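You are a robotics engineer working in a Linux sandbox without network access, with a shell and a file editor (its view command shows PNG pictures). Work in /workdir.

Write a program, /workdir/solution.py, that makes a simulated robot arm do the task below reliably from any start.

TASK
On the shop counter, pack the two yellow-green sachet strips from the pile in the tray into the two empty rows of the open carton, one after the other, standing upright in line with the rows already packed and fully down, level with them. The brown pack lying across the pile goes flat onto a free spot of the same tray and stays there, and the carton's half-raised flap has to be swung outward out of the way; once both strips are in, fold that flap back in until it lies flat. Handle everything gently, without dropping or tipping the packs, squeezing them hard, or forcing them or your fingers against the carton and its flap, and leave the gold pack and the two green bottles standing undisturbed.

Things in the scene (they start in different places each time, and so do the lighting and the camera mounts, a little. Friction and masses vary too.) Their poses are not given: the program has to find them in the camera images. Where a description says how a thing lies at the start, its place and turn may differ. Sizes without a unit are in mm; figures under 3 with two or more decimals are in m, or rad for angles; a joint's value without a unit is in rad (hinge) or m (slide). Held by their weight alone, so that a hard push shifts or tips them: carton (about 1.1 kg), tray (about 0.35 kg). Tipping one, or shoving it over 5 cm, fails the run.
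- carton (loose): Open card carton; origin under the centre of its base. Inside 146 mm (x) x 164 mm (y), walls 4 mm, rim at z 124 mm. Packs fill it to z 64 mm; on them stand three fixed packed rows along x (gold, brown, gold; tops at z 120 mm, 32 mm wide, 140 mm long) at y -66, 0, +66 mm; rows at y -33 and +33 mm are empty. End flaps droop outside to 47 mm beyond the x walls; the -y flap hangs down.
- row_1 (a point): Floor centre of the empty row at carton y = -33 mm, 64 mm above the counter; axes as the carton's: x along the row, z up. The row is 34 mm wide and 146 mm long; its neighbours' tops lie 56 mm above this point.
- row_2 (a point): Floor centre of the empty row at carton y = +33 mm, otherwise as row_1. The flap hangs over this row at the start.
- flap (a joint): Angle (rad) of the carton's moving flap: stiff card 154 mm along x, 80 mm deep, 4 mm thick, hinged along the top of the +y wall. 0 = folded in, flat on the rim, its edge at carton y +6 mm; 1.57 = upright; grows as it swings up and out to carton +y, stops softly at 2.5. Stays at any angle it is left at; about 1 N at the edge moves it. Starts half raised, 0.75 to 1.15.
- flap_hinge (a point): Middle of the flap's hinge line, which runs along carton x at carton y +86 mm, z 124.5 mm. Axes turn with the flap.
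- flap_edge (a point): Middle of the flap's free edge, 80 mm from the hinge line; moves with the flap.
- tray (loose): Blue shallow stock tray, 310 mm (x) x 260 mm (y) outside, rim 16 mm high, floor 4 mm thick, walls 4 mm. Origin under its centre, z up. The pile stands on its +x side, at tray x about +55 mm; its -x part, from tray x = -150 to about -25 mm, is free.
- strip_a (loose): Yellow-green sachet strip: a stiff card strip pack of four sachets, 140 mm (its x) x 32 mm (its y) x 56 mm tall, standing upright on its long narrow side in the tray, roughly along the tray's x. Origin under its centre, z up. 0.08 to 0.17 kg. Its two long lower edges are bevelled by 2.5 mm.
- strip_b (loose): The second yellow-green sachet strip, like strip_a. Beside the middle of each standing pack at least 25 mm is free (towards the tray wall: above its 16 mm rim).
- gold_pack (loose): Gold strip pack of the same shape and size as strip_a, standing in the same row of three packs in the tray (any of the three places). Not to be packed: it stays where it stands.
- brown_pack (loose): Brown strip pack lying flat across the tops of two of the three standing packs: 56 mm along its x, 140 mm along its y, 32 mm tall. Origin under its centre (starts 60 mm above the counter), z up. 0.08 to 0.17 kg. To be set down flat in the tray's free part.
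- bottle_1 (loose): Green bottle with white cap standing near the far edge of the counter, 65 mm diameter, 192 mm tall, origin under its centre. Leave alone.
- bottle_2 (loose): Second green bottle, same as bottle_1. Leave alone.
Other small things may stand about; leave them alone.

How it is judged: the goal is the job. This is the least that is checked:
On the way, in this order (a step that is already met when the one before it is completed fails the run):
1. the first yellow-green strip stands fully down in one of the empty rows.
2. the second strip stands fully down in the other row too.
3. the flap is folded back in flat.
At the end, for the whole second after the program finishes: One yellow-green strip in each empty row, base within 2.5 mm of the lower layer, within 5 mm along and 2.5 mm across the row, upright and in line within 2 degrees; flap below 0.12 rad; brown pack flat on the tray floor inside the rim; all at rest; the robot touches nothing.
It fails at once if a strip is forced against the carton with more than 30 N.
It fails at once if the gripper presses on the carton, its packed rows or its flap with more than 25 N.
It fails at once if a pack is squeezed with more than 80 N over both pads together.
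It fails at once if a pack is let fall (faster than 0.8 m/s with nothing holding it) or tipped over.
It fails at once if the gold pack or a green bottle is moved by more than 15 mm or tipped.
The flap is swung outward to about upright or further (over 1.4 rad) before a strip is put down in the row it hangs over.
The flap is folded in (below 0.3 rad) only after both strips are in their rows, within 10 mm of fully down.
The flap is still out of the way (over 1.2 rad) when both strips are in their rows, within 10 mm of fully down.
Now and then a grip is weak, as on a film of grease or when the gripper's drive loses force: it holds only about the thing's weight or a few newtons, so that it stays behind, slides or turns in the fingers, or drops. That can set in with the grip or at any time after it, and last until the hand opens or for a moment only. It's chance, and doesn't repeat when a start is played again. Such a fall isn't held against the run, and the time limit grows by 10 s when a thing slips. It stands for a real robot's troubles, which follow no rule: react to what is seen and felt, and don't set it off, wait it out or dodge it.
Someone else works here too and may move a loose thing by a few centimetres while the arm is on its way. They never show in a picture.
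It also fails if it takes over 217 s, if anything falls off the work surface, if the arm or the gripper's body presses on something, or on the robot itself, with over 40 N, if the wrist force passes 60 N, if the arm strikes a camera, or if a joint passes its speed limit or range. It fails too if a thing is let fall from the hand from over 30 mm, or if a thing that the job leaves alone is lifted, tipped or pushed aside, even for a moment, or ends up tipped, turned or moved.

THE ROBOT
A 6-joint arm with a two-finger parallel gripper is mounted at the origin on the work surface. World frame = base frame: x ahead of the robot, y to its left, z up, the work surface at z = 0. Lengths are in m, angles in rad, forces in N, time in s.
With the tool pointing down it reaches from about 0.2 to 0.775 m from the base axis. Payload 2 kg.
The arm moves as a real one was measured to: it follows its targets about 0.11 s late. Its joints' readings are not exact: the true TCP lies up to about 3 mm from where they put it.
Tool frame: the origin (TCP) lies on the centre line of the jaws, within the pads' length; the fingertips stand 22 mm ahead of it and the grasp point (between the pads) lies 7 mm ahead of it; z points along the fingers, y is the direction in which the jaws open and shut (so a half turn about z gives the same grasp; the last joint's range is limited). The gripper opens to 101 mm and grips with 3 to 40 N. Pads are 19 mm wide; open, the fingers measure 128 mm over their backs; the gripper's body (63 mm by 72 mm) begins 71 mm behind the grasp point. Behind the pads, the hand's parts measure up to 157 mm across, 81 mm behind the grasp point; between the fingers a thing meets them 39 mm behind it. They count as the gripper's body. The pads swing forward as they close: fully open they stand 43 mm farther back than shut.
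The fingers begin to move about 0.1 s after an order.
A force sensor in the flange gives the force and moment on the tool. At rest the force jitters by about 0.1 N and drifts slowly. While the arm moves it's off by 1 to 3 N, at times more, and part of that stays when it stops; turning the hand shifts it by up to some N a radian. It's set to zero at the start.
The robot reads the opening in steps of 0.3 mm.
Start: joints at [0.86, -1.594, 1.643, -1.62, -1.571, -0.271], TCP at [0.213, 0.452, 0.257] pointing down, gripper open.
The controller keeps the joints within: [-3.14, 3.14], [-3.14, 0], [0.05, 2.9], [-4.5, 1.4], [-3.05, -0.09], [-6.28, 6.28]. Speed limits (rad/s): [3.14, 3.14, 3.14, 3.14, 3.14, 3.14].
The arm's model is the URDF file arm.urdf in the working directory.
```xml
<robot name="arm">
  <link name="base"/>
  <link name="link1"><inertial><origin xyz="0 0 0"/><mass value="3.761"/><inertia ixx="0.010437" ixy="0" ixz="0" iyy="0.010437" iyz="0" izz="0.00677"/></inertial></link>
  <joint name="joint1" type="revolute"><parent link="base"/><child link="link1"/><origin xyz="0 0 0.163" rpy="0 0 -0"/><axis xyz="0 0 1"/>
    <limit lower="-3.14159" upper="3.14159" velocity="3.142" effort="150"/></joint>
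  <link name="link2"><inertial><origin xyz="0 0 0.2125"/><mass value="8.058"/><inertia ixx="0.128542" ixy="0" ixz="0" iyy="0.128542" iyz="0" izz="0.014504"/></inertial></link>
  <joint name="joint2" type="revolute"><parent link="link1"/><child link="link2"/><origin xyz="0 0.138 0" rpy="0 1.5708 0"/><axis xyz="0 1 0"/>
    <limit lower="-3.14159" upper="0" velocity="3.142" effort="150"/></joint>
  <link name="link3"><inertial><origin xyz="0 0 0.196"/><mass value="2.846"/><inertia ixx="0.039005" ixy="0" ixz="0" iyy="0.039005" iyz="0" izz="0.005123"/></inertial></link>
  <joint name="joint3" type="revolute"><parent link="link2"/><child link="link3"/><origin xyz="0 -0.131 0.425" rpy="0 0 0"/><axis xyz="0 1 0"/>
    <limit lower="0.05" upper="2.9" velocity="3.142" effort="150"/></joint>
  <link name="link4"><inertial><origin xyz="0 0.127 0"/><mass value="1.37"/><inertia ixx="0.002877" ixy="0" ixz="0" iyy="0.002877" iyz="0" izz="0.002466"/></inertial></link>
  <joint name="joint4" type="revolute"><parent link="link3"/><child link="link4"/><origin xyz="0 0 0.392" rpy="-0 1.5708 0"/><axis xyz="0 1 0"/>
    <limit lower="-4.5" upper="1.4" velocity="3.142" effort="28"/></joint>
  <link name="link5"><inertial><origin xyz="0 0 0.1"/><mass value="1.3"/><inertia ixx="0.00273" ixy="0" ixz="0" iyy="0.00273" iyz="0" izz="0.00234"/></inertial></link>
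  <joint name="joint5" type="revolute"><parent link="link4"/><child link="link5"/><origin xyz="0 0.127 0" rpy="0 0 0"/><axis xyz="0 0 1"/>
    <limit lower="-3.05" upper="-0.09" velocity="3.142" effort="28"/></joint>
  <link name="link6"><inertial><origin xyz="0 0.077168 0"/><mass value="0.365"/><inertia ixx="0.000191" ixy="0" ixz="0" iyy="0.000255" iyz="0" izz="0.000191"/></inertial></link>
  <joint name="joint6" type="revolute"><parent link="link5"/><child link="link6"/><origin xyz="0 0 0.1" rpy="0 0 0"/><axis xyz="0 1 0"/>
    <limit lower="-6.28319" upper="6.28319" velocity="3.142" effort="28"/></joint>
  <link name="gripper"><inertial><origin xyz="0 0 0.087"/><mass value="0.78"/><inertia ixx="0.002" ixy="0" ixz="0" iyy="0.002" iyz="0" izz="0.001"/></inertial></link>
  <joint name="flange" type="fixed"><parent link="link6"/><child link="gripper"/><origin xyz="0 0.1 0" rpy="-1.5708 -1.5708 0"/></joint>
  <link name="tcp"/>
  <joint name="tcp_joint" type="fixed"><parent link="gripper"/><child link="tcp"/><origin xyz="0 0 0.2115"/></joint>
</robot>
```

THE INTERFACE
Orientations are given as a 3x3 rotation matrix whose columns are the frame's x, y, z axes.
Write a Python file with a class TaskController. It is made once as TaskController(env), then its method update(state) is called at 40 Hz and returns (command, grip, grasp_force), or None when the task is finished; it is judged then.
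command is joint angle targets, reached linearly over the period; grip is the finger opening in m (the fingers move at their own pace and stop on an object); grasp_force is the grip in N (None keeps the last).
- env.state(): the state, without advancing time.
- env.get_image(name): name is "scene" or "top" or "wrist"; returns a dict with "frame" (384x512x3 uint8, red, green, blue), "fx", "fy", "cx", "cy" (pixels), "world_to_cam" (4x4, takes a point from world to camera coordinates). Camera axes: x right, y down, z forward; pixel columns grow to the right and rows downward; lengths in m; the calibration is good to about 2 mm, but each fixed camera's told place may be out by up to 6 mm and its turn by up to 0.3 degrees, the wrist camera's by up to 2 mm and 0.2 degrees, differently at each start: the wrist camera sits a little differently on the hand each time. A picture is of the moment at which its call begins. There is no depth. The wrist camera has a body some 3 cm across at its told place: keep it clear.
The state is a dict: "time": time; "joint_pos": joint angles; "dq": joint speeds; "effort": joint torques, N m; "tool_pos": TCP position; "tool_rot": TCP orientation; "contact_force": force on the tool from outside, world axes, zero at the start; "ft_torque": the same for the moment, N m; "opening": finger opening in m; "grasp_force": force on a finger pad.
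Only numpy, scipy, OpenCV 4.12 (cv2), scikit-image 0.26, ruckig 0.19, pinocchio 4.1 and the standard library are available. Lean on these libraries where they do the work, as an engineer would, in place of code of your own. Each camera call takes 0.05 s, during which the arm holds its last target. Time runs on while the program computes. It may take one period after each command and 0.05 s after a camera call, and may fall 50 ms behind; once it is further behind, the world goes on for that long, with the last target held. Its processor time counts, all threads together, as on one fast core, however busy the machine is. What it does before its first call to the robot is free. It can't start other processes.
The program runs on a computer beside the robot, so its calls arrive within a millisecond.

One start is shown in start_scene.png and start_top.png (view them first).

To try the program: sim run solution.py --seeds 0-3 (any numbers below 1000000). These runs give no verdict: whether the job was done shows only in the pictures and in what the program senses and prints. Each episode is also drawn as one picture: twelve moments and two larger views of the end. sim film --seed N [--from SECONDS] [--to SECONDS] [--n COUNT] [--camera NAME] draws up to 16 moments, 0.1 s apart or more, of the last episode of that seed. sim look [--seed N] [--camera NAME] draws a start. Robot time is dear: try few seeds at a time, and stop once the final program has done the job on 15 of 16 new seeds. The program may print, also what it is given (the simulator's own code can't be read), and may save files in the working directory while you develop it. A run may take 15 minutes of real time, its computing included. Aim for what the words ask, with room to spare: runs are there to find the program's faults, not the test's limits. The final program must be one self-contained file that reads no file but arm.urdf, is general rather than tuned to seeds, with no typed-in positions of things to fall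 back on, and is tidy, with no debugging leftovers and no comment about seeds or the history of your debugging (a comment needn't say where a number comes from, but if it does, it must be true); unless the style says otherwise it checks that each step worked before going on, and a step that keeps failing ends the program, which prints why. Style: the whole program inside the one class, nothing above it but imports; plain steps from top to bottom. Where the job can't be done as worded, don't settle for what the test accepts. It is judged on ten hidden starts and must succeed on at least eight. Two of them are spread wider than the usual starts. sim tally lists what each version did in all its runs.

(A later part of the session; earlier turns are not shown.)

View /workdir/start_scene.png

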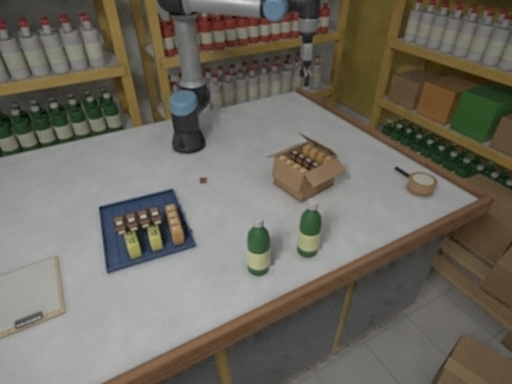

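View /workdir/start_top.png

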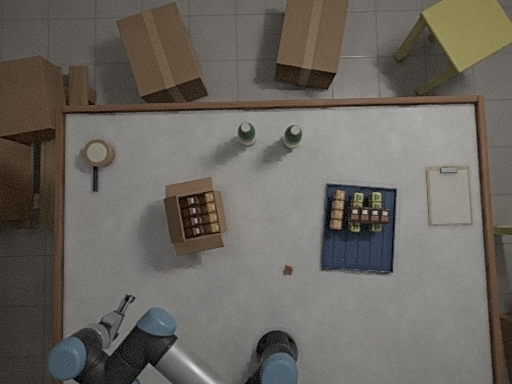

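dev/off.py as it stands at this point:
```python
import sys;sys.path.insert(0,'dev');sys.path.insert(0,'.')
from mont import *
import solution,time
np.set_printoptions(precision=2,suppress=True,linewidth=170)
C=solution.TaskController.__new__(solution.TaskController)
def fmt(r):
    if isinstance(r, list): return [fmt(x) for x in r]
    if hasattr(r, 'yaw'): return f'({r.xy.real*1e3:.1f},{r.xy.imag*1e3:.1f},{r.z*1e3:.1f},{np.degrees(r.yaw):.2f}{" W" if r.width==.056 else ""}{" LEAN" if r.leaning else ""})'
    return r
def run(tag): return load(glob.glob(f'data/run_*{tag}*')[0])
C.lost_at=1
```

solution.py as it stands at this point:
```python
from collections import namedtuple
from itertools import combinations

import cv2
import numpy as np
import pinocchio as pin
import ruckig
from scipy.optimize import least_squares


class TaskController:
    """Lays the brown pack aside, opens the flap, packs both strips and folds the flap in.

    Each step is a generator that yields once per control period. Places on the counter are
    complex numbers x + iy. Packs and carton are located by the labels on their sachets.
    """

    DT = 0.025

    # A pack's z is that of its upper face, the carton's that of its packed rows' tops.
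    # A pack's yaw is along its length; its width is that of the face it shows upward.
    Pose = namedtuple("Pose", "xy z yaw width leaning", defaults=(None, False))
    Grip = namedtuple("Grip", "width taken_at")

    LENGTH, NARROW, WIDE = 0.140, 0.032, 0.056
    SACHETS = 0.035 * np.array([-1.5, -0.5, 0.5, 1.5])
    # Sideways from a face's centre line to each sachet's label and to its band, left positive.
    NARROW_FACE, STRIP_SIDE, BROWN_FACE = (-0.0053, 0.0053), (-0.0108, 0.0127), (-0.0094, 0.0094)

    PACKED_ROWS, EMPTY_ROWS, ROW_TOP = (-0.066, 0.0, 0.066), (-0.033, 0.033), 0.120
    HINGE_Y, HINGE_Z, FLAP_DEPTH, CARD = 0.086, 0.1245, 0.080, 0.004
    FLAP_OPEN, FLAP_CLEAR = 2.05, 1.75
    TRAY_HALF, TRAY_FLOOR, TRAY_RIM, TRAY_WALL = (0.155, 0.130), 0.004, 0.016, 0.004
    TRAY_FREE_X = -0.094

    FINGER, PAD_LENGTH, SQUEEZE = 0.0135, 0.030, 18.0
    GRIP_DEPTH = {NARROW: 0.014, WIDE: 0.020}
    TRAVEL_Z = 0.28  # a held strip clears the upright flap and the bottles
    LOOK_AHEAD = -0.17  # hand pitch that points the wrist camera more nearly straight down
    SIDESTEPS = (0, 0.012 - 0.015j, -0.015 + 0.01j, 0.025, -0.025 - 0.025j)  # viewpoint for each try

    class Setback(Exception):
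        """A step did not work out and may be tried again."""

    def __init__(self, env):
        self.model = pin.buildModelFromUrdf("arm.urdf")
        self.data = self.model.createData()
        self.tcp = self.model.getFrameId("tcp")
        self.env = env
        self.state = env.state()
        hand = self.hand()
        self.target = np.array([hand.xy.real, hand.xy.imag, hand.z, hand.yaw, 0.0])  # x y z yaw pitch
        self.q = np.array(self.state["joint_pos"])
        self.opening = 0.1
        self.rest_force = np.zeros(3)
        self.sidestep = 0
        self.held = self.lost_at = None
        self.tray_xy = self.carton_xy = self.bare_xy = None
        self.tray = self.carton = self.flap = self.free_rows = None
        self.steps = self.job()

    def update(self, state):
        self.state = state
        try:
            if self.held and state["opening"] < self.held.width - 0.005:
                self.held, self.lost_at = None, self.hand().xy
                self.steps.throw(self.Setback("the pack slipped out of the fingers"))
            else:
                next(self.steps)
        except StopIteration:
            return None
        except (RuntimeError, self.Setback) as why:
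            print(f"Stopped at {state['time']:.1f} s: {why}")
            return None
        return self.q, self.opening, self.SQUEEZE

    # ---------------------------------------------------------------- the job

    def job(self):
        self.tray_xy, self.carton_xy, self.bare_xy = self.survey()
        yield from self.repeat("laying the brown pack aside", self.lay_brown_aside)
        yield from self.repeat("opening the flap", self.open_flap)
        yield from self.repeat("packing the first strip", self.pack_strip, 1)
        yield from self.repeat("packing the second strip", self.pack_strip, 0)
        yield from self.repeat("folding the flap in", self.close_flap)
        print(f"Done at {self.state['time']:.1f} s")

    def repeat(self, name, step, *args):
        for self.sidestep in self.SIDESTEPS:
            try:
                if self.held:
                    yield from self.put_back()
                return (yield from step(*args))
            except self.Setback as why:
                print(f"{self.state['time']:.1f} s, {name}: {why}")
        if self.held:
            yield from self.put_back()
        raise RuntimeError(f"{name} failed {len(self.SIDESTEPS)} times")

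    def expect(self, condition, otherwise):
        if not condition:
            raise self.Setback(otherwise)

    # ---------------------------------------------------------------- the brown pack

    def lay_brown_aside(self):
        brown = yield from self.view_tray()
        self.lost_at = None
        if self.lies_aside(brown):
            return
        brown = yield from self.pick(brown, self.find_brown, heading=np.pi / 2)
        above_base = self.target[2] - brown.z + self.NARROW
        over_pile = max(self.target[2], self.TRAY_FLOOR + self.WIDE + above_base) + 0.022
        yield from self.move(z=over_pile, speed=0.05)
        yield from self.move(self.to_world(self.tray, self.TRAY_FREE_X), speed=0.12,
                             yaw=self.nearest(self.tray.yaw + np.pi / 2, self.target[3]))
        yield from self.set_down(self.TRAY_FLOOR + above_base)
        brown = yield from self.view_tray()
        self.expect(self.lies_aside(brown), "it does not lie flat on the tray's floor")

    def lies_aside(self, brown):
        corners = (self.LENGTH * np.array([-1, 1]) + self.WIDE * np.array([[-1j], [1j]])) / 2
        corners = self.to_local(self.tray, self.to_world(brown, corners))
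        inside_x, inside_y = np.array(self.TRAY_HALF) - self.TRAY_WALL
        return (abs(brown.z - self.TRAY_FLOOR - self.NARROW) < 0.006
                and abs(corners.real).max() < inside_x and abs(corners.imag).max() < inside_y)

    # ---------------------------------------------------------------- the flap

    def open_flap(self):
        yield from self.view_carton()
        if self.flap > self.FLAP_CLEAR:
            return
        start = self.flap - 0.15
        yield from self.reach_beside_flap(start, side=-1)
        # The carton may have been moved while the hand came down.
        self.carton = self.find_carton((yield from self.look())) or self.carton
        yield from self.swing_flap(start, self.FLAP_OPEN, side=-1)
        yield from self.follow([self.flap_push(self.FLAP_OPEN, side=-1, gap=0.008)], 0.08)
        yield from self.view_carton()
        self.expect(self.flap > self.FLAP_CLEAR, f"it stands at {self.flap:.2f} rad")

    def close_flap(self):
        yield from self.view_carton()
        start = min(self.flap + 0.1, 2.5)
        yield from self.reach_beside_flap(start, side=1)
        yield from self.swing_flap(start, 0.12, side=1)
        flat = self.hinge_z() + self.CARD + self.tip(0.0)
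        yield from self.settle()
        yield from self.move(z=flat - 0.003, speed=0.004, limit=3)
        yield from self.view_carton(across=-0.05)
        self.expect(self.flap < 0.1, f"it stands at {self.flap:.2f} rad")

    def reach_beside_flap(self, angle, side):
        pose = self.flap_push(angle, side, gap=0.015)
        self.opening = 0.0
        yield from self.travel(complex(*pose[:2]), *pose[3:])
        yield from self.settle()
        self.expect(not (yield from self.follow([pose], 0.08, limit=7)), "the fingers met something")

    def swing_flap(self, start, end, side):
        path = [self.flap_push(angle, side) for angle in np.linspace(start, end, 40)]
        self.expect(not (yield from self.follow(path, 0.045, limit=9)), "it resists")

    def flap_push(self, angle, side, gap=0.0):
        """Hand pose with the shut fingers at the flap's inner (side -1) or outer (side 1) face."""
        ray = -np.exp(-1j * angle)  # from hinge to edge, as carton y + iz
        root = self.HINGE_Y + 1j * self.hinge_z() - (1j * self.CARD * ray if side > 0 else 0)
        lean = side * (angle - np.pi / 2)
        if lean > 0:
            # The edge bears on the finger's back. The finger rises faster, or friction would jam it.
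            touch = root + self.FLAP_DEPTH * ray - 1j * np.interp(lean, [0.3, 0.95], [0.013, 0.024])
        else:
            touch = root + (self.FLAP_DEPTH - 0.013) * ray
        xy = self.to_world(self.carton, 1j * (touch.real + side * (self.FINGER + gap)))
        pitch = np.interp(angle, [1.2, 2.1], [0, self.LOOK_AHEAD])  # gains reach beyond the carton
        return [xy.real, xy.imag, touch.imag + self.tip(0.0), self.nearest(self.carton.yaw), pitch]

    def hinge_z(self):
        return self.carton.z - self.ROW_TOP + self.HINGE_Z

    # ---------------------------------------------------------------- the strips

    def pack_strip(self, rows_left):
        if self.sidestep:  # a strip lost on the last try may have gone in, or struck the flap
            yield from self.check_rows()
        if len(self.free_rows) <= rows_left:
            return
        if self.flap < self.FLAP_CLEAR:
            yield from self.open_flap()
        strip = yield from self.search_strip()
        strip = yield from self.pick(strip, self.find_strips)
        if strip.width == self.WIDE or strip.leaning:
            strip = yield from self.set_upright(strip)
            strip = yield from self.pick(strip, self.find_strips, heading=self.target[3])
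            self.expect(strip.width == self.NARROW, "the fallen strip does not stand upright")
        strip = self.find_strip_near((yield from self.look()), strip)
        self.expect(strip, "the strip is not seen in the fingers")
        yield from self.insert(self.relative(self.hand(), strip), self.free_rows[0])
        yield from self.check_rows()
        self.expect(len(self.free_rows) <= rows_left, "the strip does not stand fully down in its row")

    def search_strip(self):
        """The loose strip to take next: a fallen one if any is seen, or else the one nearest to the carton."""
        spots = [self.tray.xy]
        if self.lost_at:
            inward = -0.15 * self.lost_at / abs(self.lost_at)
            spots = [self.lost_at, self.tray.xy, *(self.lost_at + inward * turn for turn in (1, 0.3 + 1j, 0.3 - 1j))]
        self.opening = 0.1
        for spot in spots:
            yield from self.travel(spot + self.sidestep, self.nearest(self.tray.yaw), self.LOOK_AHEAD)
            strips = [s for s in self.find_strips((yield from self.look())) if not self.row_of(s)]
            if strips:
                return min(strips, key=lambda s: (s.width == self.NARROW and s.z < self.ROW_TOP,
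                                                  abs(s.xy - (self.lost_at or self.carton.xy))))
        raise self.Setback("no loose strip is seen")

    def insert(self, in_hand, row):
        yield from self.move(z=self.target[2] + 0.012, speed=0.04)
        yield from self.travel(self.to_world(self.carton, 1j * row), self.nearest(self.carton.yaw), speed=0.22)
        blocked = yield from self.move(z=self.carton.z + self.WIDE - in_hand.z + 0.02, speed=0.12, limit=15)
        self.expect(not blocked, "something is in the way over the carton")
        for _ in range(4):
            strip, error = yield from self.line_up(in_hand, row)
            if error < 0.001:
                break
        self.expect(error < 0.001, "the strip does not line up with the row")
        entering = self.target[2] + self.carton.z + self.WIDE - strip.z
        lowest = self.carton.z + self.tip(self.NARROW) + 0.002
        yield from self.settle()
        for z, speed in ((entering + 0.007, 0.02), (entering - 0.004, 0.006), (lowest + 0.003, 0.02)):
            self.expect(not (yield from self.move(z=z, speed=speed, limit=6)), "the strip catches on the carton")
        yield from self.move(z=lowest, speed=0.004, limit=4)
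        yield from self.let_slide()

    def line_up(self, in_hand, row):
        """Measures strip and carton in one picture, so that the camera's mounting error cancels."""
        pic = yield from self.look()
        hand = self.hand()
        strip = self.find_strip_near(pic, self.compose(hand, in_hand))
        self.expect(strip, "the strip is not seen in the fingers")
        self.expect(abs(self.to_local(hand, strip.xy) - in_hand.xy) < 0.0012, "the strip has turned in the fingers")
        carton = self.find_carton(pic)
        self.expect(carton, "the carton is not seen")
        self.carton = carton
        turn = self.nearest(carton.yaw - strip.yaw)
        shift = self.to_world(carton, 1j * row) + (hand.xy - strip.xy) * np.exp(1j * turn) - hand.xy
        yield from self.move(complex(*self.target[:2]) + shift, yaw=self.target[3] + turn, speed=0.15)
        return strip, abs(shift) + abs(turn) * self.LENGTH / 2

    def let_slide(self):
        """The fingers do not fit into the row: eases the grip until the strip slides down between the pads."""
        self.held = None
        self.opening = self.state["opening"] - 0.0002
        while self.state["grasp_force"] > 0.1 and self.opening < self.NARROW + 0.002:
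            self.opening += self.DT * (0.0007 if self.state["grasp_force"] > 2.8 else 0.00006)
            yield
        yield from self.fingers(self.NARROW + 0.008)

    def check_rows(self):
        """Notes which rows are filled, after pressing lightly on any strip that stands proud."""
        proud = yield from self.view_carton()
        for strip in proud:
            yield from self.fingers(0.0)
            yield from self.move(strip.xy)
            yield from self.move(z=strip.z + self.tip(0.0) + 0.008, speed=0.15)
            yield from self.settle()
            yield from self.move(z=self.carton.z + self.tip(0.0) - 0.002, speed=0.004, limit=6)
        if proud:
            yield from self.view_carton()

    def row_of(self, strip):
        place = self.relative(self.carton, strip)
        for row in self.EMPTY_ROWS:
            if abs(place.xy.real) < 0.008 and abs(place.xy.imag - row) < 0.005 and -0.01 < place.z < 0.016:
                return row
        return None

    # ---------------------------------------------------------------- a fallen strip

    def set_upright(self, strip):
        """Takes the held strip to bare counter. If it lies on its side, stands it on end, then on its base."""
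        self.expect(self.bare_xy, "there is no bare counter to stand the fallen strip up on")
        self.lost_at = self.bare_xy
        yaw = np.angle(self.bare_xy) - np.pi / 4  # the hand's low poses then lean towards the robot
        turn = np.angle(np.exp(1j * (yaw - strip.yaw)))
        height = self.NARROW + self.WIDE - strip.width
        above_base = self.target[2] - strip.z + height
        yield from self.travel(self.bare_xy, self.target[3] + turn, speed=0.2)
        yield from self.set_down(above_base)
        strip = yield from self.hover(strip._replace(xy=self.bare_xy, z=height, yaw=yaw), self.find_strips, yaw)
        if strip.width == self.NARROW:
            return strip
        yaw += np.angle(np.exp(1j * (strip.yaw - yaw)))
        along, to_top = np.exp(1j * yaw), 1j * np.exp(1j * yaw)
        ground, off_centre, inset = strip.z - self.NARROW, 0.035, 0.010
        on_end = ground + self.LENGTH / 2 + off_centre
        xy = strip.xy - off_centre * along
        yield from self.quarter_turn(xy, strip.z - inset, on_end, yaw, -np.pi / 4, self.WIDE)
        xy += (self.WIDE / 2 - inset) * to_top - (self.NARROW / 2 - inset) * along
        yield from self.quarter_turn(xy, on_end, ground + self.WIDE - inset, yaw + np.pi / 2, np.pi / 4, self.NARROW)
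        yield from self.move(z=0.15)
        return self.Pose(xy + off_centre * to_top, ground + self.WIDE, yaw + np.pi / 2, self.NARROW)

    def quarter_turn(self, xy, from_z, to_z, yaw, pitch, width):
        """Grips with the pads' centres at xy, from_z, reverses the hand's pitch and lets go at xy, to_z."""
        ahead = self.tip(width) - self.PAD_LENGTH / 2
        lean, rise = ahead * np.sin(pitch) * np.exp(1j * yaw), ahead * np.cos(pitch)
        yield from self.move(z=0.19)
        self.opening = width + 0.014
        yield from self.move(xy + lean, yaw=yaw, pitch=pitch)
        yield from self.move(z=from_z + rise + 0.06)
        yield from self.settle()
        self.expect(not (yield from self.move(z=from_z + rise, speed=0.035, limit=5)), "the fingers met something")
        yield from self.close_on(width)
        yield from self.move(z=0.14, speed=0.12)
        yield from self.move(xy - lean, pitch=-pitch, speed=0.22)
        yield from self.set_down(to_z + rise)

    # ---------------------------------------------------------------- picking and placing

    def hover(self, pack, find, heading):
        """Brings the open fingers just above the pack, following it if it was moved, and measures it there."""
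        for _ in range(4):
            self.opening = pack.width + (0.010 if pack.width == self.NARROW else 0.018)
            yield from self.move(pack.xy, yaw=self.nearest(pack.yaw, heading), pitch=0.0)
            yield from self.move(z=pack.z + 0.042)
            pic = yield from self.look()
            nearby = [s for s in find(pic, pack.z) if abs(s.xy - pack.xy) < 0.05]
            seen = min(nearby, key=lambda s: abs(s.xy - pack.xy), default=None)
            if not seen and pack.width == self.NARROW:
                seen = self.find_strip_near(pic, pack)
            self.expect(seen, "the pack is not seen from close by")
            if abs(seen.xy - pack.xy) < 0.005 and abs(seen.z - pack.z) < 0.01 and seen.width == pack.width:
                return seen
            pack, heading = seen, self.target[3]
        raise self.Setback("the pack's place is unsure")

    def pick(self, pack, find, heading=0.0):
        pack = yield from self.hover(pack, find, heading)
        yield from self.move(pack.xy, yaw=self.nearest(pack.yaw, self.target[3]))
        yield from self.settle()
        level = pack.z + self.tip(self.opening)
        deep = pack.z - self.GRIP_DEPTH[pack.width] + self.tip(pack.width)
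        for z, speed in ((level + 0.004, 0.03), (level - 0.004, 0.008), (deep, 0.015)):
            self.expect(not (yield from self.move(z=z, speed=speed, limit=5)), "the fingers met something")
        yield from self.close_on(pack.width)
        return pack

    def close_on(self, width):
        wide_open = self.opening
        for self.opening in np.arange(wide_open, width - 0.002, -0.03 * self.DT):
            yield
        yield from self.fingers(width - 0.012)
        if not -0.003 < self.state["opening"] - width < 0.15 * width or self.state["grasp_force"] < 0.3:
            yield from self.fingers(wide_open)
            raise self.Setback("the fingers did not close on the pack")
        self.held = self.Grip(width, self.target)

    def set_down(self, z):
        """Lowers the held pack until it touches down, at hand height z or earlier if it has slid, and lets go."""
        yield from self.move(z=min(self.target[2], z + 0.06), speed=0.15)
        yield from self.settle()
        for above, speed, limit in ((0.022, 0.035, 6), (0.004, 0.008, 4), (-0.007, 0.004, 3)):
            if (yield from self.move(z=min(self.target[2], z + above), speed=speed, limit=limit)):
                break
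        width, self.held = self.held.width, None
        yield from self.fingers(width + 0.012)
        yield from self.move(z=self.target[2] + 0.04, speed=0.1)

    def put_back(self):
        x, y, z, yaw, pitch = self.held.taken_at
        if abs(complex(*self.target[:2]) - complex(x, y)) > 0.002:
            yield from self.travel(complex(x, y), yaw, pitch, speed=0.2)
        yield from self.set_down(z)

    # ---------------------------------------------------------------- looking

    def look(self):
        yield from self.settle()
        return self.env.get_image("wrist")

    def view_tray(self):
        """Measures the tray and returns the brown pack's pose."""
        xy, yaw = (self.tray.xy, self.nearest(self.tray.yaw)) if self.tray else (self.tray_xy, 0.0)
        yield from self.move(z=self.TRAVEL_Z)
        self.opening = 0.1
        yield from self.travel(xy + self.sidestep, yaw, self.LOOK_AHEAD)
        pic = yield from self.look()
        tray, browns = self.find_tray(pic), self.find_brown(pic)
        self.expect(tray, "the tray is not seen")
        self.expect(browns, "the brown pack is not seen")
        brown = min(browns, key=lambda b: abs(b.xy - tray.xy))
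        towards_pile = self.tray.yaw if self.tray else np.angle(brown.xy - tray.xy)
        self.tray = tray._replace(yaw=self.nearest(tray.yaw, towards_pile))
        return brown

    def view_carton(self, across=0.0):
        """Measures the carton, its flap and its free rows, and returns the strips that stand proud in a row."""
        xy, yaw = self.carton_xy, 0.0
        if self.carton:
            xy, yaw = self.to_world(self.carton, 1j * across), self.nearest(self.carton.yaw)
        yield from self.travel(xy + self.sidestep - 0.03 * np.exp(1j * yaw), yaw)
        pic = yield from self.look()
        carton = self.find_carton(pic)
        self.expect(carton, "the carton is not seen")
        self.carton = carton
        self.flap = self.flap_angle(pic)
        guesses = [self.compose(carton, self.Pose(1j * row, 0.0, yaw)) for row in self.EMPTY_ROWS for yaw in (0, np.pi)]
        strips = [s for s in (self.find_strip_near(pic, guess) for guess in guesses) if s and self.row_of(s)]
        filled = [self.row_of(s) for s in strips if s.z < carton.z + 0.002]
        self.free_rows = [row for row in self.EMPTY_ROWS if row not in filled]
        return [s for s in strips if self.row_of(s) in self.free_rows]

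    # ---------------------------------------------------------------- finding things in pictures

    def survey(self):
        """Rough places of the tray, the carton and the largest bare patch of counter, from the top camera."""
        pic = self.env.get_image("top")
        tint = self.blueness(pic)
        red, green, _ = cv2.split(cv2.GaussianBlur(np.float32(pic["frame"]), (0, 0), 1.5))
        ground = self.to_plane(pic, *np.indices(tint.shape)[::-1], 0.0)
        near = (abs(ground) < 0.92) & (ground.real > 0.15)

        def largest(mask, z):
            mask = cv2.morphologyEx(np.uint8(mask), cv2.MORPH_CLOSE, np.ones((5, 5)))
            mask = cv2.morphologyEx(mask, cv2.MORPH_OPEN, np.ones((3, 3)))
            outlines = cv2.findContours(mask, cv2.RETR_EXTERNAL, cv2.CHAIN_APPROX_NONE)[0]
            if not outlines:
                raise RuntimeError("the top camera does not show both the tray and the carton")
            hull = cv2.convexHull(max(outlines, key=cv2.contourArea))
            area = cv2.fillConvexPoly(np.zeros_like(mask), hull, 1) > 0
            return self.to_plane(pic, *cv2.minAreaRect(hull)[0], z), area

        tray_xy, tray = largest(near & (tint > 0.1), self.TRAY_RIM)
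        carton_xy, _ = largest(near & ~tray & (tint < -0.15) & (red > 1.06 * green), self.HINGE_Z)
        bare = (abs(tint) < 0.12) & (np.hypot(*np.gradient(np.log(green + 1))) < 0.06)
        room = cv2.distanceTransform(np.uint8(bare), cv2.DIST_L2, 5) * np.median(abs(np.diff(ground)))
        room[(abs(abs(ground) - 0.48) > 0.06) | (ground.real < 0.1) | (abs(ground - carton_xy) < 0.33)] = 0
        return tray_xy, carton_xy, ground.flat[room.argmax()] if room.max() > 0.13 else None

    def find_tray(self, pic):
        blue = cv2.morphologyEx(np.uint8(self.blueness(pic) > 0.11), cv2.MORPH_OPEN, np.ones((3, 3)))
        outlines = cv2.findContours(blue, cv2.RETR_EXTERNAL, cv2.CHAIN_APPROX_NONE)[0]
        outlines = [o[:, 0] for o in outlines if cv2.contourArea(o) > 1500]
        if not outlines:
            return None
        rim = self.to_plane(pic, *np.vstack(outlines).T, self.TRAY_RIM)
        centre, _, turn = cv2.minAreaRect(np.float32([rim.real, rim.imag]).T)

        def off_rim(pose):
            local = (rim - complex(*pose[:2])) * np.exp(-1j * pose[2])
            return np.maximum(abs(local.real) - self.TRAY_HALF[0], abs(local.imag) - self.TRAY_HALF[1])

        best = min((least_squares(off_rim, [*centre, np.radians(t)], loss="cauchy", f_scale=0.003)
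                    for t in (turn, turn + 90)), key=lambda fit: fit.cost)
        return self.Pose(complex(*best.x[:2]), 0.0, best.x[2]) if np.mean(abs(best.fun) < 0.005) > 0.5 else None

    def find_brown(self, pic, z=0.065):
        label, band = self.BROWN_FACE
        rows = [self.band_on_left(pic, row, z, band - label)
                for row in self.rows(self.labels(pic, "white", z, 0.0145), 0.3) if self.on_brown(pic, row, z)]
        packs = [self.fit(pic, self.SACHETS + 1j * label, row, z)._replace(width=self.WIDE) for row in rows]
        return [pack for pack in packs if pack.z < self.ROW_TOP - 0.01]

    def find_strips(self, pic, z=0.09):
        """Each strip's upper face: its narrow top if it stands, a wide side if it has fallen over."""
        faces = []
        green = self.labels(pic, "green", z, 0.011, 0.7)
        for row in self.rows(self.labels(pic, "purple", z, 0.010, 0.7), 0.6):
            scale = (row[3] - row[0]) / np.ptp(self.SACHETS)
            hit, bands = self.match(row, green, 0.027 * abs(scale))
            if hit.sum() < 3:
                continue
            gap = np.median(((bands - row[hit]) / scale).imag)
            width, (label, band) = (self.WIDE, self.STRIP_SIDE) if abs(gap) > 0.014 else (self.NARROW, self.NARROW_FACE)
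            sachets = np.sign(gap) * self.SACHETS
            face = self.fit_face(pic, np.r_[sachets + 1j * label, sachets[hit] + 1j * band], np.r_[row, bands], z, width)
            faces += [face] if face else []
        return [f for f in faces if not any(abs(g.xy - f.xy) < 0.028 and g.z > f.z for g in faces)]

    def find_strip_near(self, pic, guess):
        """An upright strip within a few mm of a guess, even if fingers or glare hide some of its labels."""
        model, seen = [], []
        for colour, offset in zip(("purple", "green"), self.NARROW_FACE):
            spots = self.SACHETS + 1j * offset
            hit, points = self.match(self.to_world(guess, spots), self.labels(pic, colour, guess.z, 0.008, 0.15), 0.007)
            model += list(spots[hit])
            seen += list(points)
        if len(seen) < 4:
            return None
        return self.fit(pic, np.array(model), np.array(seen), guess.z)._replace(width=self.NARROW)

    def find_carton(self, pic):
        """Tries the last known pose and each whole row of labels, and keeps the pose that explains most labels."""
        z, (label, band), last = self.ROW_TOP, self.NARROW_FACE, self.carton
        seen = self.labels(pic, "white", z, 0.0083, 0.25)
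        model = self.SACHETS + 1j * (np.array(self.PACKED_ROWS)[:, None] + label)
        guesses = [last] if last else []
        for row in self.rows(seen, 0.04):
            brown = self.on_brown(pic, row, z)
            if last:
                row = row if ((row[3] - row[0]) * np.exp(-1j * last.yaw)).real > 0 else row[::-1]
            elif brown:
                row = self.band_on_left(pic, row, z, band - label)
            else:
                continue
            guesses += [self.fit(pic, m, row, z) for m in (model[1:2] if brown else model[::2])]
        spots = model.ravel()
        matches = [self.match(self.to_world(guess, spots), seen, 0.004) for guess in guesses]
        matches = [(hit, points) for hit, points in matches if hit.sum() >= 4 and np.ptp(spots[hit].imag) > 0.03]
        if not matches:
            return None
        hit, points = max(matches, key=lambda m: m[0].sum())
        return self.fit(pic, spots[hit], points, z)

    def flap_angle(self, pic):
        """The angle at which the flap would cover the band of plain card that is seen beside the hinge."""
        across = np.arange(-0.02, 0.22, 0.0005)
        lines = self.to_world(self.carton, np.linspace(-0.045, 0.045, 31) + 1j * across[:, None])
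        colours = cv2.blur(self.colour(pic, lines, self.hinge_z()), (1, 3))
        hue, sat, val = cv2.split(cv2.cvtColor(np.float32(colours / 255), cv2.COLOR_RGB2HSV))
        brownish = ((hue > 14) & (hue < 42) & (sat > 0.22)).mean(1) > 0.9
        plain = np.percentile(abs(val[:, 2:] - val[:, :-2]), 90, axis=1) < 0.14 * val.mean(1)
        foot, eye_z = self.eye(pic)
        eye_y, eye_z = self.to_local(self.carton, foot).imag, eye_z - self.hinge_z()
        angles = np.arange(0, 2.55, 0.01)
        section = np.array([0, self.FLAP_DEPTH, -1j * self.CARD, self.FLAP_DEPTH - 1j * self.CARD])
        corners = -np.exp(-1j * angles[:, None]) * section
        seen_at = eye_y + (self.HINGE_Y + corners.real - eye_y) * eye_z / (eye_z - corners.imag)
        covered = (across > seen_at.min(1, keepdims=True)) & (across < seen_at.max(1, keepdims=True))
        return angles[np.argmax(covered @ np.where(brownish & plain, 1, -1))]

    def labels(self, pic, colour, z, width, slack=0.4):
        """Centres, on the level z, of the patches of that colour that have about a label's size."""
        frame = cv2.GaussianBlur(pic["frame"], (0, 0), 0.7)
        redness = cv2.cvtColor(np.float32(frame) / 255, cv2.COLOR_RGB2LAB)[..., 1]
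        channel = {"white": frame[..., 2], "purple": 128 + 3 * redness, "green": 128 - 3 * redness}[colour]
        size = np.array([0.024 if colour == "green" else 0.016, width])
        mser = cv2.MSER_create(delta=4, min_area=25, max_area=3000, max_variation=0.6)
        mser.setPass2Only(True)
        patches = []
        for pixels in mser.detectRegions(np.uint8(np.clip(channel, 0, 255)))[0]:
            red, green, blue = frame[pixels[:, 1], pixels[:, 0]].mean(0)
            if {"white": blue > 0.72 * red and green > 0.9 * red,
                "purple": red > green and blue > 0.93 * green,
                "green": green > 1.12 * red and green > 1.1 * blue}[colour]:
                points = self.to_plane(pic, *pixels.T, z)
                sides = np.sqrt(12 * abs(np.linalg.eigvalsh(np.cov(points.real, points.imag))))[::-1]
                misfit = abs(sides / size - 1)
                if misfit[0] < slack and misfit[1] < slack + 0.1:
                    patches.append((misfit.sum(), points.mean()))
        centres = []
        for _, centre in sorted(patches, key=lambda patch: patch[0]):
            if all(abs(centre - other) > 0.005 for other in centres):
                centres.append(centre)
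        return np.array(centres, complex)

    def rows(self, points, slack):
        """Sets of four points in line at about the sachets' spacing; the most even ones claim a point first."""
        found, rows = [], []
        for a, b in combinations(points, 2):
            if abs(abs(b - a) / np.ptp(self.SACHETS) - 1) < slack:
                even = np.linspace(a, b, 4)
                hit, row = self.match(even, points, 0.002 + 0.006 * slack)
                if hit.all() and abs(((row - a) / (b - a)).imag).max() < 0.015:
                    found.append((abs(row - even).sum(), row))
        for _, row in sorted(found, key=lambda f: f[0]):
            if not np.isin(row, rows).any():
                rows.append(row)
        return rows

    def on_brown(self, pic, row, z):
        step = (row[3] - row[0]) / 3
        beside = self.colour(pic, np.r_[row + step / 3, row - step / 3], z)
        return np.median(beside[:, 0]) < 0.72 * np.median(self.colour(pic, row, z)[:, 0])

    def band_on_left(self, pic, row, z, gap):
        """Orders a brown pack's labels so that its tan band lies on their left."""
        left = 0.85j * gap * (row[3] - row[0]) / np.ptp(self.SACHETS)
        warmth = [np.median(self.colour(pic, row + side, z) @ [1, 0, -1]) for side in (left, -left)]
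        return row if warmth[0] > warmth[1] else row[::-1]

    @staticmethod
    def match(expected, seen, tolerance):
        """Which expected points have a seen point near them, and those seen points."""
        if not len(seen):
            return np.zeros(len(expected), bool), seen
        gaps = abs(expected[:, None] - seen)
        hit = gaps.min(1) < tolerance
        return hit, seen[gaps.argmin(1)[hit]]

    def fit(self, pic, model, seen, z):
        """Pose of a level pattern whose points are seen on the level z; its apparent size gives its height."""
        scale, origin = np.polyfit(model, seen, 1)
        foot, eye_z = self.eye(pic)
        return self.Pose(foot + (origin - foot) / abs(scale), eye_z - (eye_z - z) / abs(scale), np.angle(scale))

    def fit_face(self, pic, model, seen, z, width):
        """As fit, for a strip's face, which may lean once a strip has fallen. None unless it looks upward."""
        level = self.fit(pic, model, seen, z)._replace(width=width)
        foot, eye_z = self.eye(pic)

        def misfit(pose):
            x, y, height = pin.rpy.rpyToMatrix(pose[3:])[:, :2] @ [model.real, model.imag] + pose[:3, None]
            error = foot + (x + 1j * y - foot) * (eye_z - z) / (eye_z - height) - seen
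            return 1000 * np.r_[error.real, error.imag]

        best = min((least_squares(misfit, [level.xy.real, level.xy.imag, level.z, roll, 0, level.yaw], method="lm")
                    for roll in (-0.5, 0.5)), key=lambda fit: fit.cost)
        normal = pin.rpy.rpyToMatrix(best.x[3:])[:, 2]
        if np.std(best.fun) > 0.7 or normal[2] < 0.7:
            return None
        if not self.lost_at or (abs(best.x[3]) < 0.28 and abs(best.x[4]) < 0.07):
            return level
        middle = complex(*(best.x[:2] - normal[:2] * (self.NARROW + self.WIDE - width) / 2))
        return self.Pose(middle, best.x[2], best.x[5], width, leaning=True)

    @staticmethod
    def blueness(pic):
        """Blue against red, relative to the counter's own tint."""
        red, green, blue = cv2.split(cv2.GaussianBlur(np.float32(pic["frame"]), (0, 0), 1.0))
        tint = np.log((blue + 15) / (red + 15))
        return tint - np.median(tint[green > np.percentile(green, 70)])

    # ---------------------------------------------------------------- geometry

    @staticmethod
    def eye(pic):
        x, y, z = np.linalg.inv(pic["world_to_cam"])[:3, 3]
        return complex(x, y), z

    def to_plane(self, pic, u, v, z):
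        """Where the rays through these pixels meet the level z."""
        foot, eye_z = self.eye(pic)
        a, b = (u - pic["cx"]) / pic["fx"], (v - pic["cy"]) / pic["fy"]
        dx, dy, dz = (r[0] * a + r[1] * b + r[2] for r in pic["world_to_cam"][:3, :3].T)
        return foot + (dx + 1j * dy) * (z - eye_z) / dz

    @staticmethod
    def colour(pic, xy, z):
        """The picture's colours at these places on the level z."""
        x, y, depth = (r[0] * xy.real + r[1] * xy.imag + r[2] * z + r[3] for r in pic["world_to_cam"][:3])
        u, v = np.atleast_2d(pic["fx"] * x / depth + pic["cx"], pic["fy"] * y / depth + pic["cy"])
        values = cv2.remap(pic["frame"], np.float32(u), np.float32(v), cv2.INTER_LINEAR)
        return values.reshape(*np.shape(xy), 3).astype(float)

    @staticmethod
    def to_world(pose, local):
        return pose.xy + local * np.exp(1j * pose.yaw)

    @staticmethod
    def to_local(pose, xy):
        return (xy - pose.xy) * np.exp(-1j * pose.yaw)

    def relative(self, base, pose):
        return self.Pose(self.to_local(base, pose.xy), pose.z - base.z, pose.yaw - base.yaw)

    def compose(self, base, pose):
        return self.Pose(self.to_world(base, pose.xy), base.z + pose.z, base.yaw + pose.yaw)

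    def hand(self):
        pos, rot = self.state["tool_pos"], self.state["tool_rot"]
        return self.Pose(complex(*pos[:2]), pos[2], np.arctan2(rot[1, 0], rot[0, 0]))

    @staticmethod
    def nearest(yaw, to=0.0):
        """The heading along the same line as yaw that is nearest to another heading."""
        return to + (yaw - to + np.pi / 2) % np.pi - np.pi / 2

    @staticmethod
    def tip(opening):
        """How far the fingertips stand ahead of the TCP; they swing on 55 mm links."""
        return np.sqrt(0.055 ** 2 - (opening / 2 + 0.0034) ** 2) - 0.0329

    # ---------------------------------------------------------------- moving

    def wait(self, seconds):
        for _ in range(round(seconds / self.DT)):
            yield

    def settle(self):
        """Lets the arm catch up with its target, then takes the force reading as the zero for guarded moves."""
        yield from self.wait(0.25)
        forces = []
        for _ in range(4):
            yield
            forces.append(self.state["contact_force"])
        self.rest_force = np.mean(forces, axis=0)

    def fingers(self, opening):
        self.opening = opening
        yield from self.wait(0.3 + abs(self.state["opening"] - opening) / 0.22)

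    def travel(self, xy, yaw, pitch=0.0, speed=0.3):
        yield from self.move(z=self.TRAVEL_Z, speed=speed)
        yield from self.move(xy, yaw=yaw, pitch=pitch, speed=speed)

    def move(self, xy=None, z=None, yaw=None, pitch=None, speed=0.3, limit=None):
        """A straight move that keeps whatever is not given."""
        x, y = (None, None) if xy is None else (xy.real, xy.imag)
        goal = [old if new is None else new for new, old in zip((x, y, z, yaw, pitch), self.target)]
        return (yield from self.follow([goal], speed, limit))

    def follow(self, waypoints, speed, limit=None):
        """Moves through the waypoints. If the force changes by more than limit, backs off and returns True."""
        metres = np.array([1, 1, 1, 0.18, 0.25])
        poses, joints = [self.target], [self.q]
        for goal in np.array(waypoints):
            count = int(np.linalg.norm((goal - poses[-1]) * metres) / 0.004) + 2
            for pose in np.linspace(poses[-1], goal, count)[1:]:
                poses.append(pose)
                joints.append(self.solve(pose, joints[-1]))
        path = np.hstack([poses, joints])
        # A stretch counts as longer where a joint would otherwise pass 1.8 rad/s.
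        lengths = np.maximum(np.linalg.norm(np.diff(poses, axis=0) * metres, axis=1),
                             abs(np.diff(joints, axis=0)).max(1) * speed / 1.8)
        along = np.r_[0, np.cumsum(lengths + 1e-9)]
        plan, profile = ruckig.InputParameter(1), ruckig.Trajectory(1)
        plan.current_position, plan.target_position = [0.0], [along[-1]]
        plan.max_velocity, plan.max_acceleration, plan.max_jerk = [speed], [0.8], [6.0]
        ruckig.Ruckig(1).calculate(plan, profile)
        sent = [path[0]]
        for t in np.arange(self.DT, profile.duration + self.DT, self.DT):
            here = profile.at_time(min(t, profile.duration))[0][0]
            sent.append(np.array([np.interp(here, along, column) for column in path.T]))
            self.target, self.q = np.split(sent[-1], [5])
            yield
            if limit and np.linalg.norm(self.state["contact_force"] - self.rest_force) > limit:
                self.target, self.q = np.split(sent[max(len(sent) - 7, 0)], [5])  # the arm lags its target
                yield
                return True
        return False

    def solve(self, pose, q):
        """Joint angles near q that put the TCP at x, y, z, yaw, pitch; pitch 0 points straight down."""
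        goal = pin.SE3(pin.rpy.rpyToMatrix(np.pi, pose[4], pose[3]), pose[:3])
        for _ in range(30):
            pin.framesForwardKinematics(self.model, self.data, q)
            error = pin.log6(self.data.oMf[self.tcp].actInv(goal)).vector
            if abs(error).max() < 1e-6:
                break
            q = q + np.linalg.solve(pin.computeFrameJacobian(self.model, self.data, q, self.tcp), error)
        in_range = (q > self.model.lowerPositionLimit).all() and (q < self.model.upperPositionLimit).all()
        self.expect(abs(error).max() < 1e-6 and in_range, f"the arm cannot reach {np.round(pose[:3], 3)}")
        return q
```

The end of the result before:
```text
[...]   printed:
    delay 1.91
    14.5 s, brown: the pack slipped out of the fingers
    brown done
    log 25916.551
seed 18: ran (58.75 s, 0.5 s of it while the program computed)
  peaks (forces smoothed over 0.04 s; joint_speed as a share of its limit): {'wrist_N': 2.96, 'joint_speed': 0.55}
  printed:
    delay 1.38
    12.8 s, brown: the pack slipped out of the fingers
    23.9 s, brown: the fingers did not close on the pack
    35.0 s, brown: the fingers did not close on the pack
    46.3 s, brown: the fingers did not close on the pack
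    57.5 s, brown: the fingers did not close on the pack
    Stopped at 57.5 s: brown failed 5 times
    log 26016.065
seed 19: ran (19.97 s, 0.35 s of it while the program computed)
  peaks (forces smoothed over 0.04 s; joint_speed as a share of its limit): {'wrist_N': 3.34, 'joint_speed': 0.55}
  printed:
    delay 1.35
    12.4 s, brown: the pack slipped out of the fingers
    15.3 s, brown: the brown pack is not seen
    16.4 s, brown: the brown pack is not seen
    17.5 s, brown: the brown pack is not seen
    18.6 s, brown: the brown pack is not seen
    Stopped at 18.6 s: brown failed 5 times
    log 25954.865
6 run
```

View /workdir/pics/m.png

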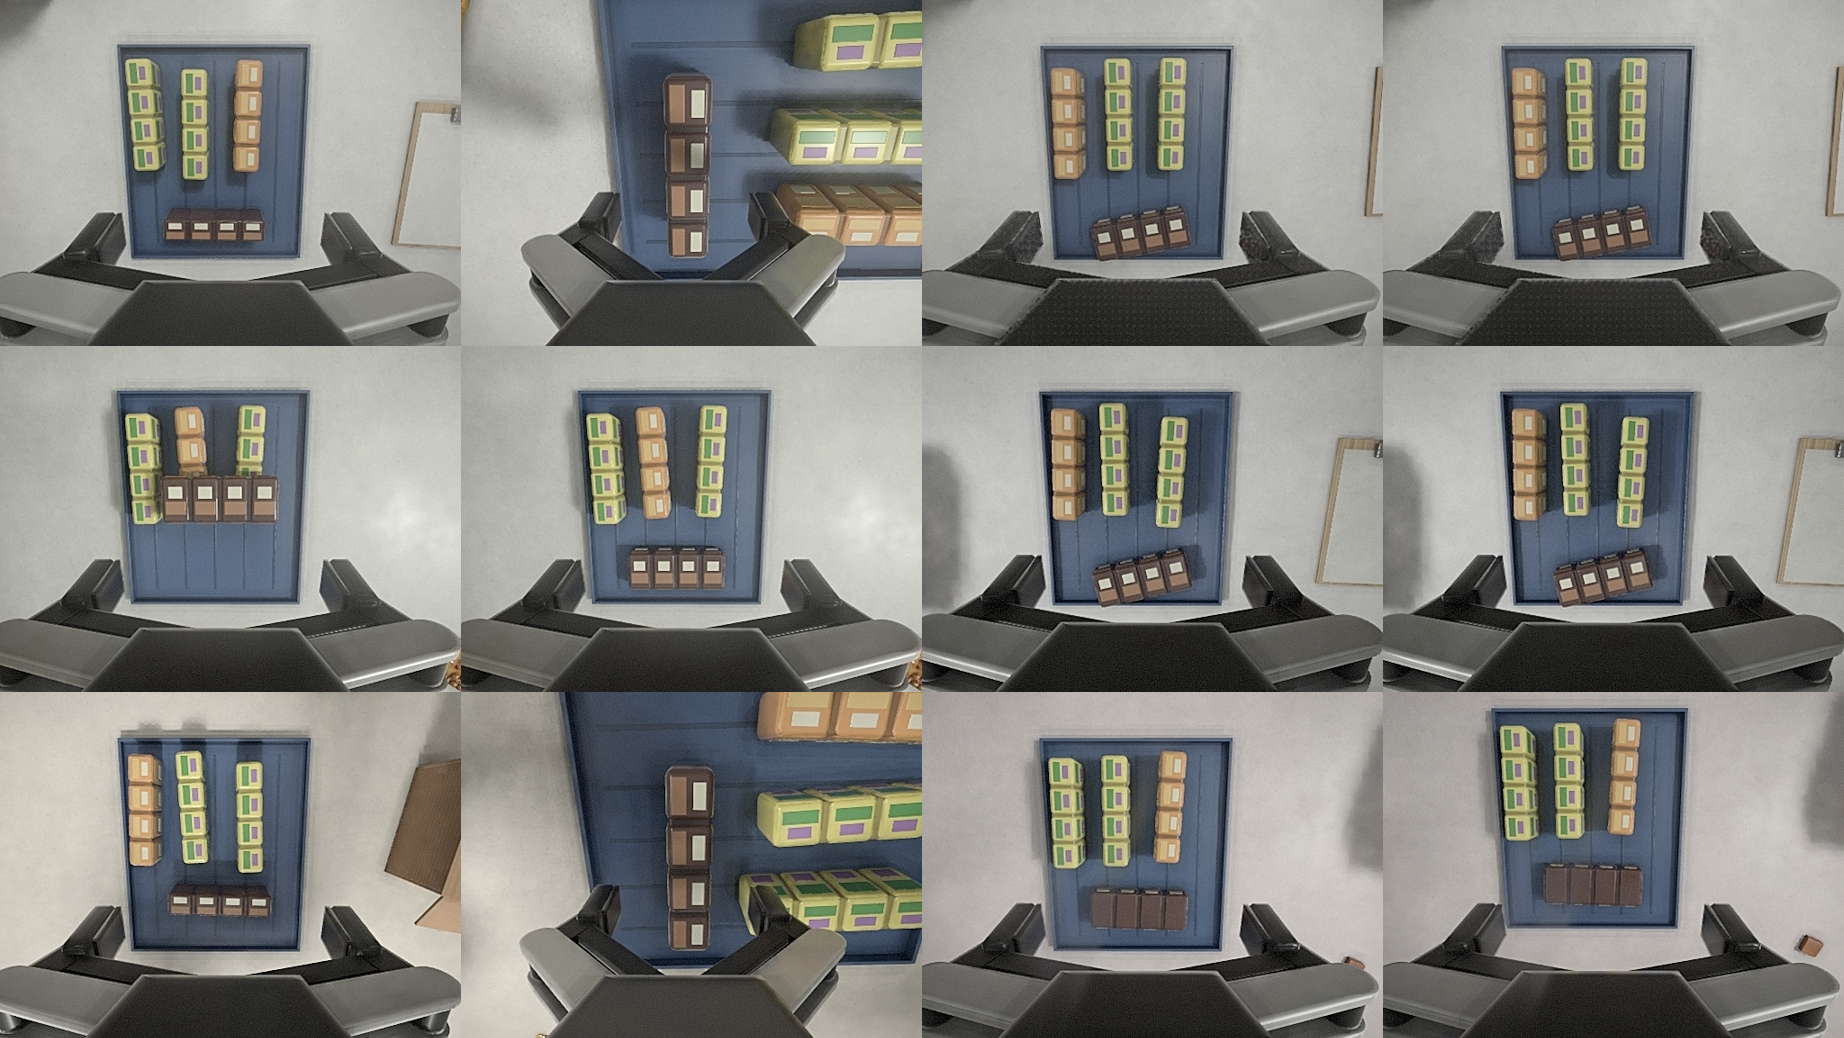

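```bash
cd /workdir; python - <<'E'
s=open('solution.py').read()
def rep(a,b):
    global s
    assert a in s,a
    s=s.replace(a,b)
def cut(a,b,new):
    global s
    i=s.index(a); j=s.index(b,i); s=s[:i]+new+s[j:]
rep('''self.lay_brown_aside)
''','''self.lay_brown_aside)
        self.lost_at = None
''')
cut("    def lay_brown_aside","        yield from self.set_down(self.TRAY_FLOOR",'''    def lay_brown_aside(self):
        brown = yield from self.view_tray()
        if self.lies_aside(brown):
            return
        brown = yield from self.pick_right_way_up(brown, self.find_brown, self.WIDE, heading=np.pi / 2)
        above_base = self.target[2] - brown.z + self.NARROW
        over_pile = max(self.target[2], self.TRAY_FLOOR + self.WIDE + above_base) + 0.022
        in_tray = abs(brown.xy - self.tray.xy) < self.TRAY_HALF[0]
        yield from self.move(z=over_pile if in_tray else self.TRAVEL_Z, speed=0.05 if in_tray else 0.2)
        yield from self.move(self.to_world(self.tray, self.TRAY_FREE_X), speed=0.12 if in_tray else 0.2,
                             yaw=self.nearest(self.tray.yaw, self.target[3] - np.pi / 2) + np.pi / 2)
''')
rep("self.nearest(self.tray.yaw, self.target[3] - np.pi / 2) + np.pi / 2","self.nearest(self.tray.yaw + np.pi / 2, self.target[3])")
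cut("        strip = yield from self.pick(strip, self.find_strips)\n","        strip = self.find_strip_near(",'''        strip = yield from self.pick_right_way_up(strip, self.find_strips, self.NARROW, heading=0.0)
''')
cut("    # ---------------------------------------------------------------- a fallen strip","    def quarter_turn",'''    # ---------------------------------------------------------------- a fallen pack

    def pick_right_way_up(self, pack, find, top_width, heading):
        pack = yield from self.pick(pack, find, heading)
        if pack.width == top_width and not pack.leaning:
            return pack
        pack = yield from self.take_to_bare_counter(pack, find)
        if pack.width != top_width:
            pack = yield from self.turn_up(pack, top_width)
        pack = yield from self.pick(pack, find, heading=self.target[3])
        self.expect(pack.width == top_width, "the fallen pack is still on its side")
        return pack

    def take_to_bare_counter(self, pack, find):
        self.expect(self.bare_xy, "there is no bare counter to turn the fallen pack up on")
        self.lost_at = self.bare_xy
        yaw = np.angle(self.bare_xy) - np.pi / 4  # the hand's low poses in turn_up then lean towards the robot
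        height = self.NARROW + self.WIDE - pack.width
        above_base = self.target[2] - pack.z + height
        yield from self.travel(self.bare_xy, self.target[3] + self.wrap(yaw - pack.yaw), speed=0.2)
        yield from self.set_down(above_base)
        pack = yield from self.hover(pack._replace(xy=self.bare_xy, z=height, yaw=yaw), find, self.target[3])
        return pack._replace(yaw=yaw + self.wrap(pack.yaw - yaw))

    def turn_up(self, pack, top_width):
        """Stands a pack that lies on its side on end, then on its base. Its bands are nearer to its top."""
        along, to_top = np.exp(1j * pack.yaw), 1j * np.exp(1j * pack.yaw)
        ground, off_centre, inset = pack.z - top_width, 0.035, 0.010
        on_end, upright = ground + self.LENGTH / 2 + off_centre, ground + pack.width
        xy = pack.xy - off_centre * along
        yield from self.quarter_turn(xy, pack.z - inset, on_end, pack.yaw, -np.pi / 4, pack.width)
        xy += (pack.width / 2 - inset) * to_top - (top_width / 2 - inset) * along
        yield from self.quarter_turn(xy, on_end, upright - inset, pack.yaw + np.pi / 2, np.pi / 4, top_width)
        yield from self.move(z=0.15)
        return self.Pose(xy + off_centre * to_top, upright, pack.yaw + np.pi / 2, top_width)

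''')
rep("def pick(self, pack, find, heading=0.0):","def pick(self, pack, find, heading):")
rep('''    @staticmethod
    def nearest(''','''    @staticmethod
    def wrap(angle):
        return np.angle(np.exp(1j * angle))

    @staticmethod
    def nearest(''')
cut("    def find_brown","    def find_strips",'''    def find_brown(self, pic, z=0.065):
        """The brown pack's upper face: its wide top if it lies flat, a narrow side if it has fallen over."""
        faces = []
        for row in self.rows(self.labels(pic, "white", z, 0.012), 0.3):
            if not self.on_brown(pic, row, z):
                continue
            aside = 0.0056j * (row[3] - row[0]) / np.ptp(self.SACHETS)
            flanks, centres = (np.median(self.colour(pic, p, z)[:, 2]) for p in (np.r_[row + aside, row - aside], row))
            narrow = self.lost_at and flanks < 0.7 * centres
            width, (label, band) = (self.NARROW, self.NARROW_FACE) if narrow else (self.WIDE, self.BROWN_FACE)
            row = self.band_on_left(pic, row, z, band - label)
            faces.append(self.fit(pic, self.SACHETS + 1j * label, row, z)._replace(width=width))
        faces = [f for f in faces if f.z < self.ROW_TOP - 0.01]
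        return [f for f in faces if not any(abs(g.xy - f.xy) < 0.045 and g.z > f.z for g in faces)]

    def find_brown_face_down(self, pic):
        """A brown pack that has fallen flat onto its labels, from its outline."""
        z = self.TRAY_FLOOR + self.NARROW
        red, green, blue = cv2.split(cv2.GaussianBlur(np.float32(pic["frame"]), (0, 0), 1.0))
        brown = (red > 1.05 * green) & (blue > 0.8 * green) & (green < 0.6 * np.percentile(green, 85))
        brown = cv2.morphologyEx(np.uint8(brown), cv2.MORPH_CLOSE, np.ones((5, 5)))
        for outline in cv2.findContours(brown, cv2.RETR_EXTERNAL, cv2.CHAIN_APPROX_NONE)[0]:
            points = self.to_plane(pic, *outline[:, 0].T, z)
            centre, size, turn = cv2.minAreaRect(np.float32([points.real, points.imag]).T)
            if abs(max(size) - self.LENGTH) < 0.012 and -0.006 < min(size) - self.WIDE < 0.02:
                return [self.Pose(complex(*centre), z, np.radians(turn + 90 * (size[1] > size[0])), self.WIDE)]
        return []

''')
rep("        self.expect(tray, \"the tray is not seen\")\n","        if self.lost_at and not browns:\n            browns = self.find_brown_face_down(pic)\n        self.expect(tray, \"the tray is not seen\")\n")
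open('solution.py','w').write(s)
E
python - <<'E'
import sys;sys.path.insert(0,'dev')
from off import *
import re
for t in ('25979.405','25914.624','25945.800','25916.551','26016.065','25954.865'):
    R=run(t)
    for p in R['pics'][3:5]: print(t,p['where'][1],fmt(C.find_brown(p)),fmt(C.find_brown_face_down(p)))
n=0
for f in sorted(glob.glob('data/run_2[3-5]*'))[:-6]:
    R=load(f)
    for note in R['notes']:
        m=re.match(r'\S+ #(\d+) find_brown (.*)',note)
        if m and eval(m[2]):
            p=R['pics'][int(m[1])]; o=eval(eval(m[2])[0].replace(' W','')); new=C.find_brown(p,.065 if 'view_tray' in p['where'] else .092); n+=1
            if len(new)!=1 or new[0].width<.05 or abs(new[0].xy*1e3-complex(*o[:2]))>.7 or abs(new[0].z*1e3-o[2])>1.5: print(f,m[1],o,fmt(new))
print(n)
E
```

```text
25979.405 view_tray ['(470.6,-301.2,64.5,93.61)'] []
25979.405 hover ['(468.8,-299.7,61.0,92.84)'] []
25914.624 view_tray ['(439.8,-233.2,39.0,97.65 W)'] ['(442.2,-232.7,36.0,97.62 W)']
25945.800 view_tray ['(480.2,230.1,92.9,98.38 W)'] []
25945.800 hover ['(479.8,230.7,94.2,98.44 W)'] []
25916.551 view_tray ['(444.1,-308.7,38.6,106.37 W)'] ['(446.2,-308.5,36.0,106.46 W)']
26016.065 view_tray ['(405.5,79.4,63.4,90.52)'] []
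26016.065 hover ['(405.3,80.4,61.5,90.59)'] []
25954.865 view_tray [] ['(393.4,290.0,36.0,89.10 W)']
25954.865 view_tray [] ['(392.9,290.3,36.0,89.54 W)']
data/run_23457.882.pkl 3 (513.4, -132.1, 35.3, 83.13) ['(512.4,-131.9,34.3,83.08 W)']
data/run_23460.598.pkl 3 (424.9, 185.1, 37.5, 82.47) ['(424.2,185.2,35.3,82.56 W)']
data/run_23674.341.pkl 3 (451.2, 290.7, 36.1, 79.65) ['(451.7,290.6,38.1,79.85 W)']
data/run_23675.148.pkl 2 (577.8, 299.2, 95.1, 98.0) ['(577.9,298.4,94.0,97.99 W)']
data/run_23675.148.pkl 3 (424.7, 288.0, 38.2, 97.8) ['(423.8,288.1,36.5,98.39 W)']
data/run_23676.308.pkl 3 (438.6, -98.6, 37.8, 86.62) ['(439.3,-98.7,40.5,86.56 W)']
data/run_23692.274.pkl 3 (408.4, -266.1, 38.6, 87.22) ['(407.3,-266.0,37.0,87.16 W)']
data/run_23838.655.pkl 3 (541.4, -163.5, 36.9, 98.34) ['(540.3,-163.5,35.1,98.52 W)']
data/run_23891.726.pkl 3 (329.8, -238.3, 36.7, 81.77) ['(328.6,-238.1,33.2,81.85 W)']
data/run_24065.581.pkl 3 (541.5, -163.4, 37.1, 98.35) ['(540.4,-163.4,35.5,98.49 W)']
data/run_24068.199.pkl 3 (408.6, -266.1, 39.2, 87.12) ['(407.5,-266.1,37.4,87.14 W)']
data/run_24549.884.pkl 2 (642.1, 242.8, 90.4, 83.68) ['(642.1,243.8,93.5,83.56 W)']
data/run_24966.511.pkl 3 (541.6, -163.3, 37.0, 98.65) ['(540.7,-163.5,36.2,98.68 W)']
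72
```

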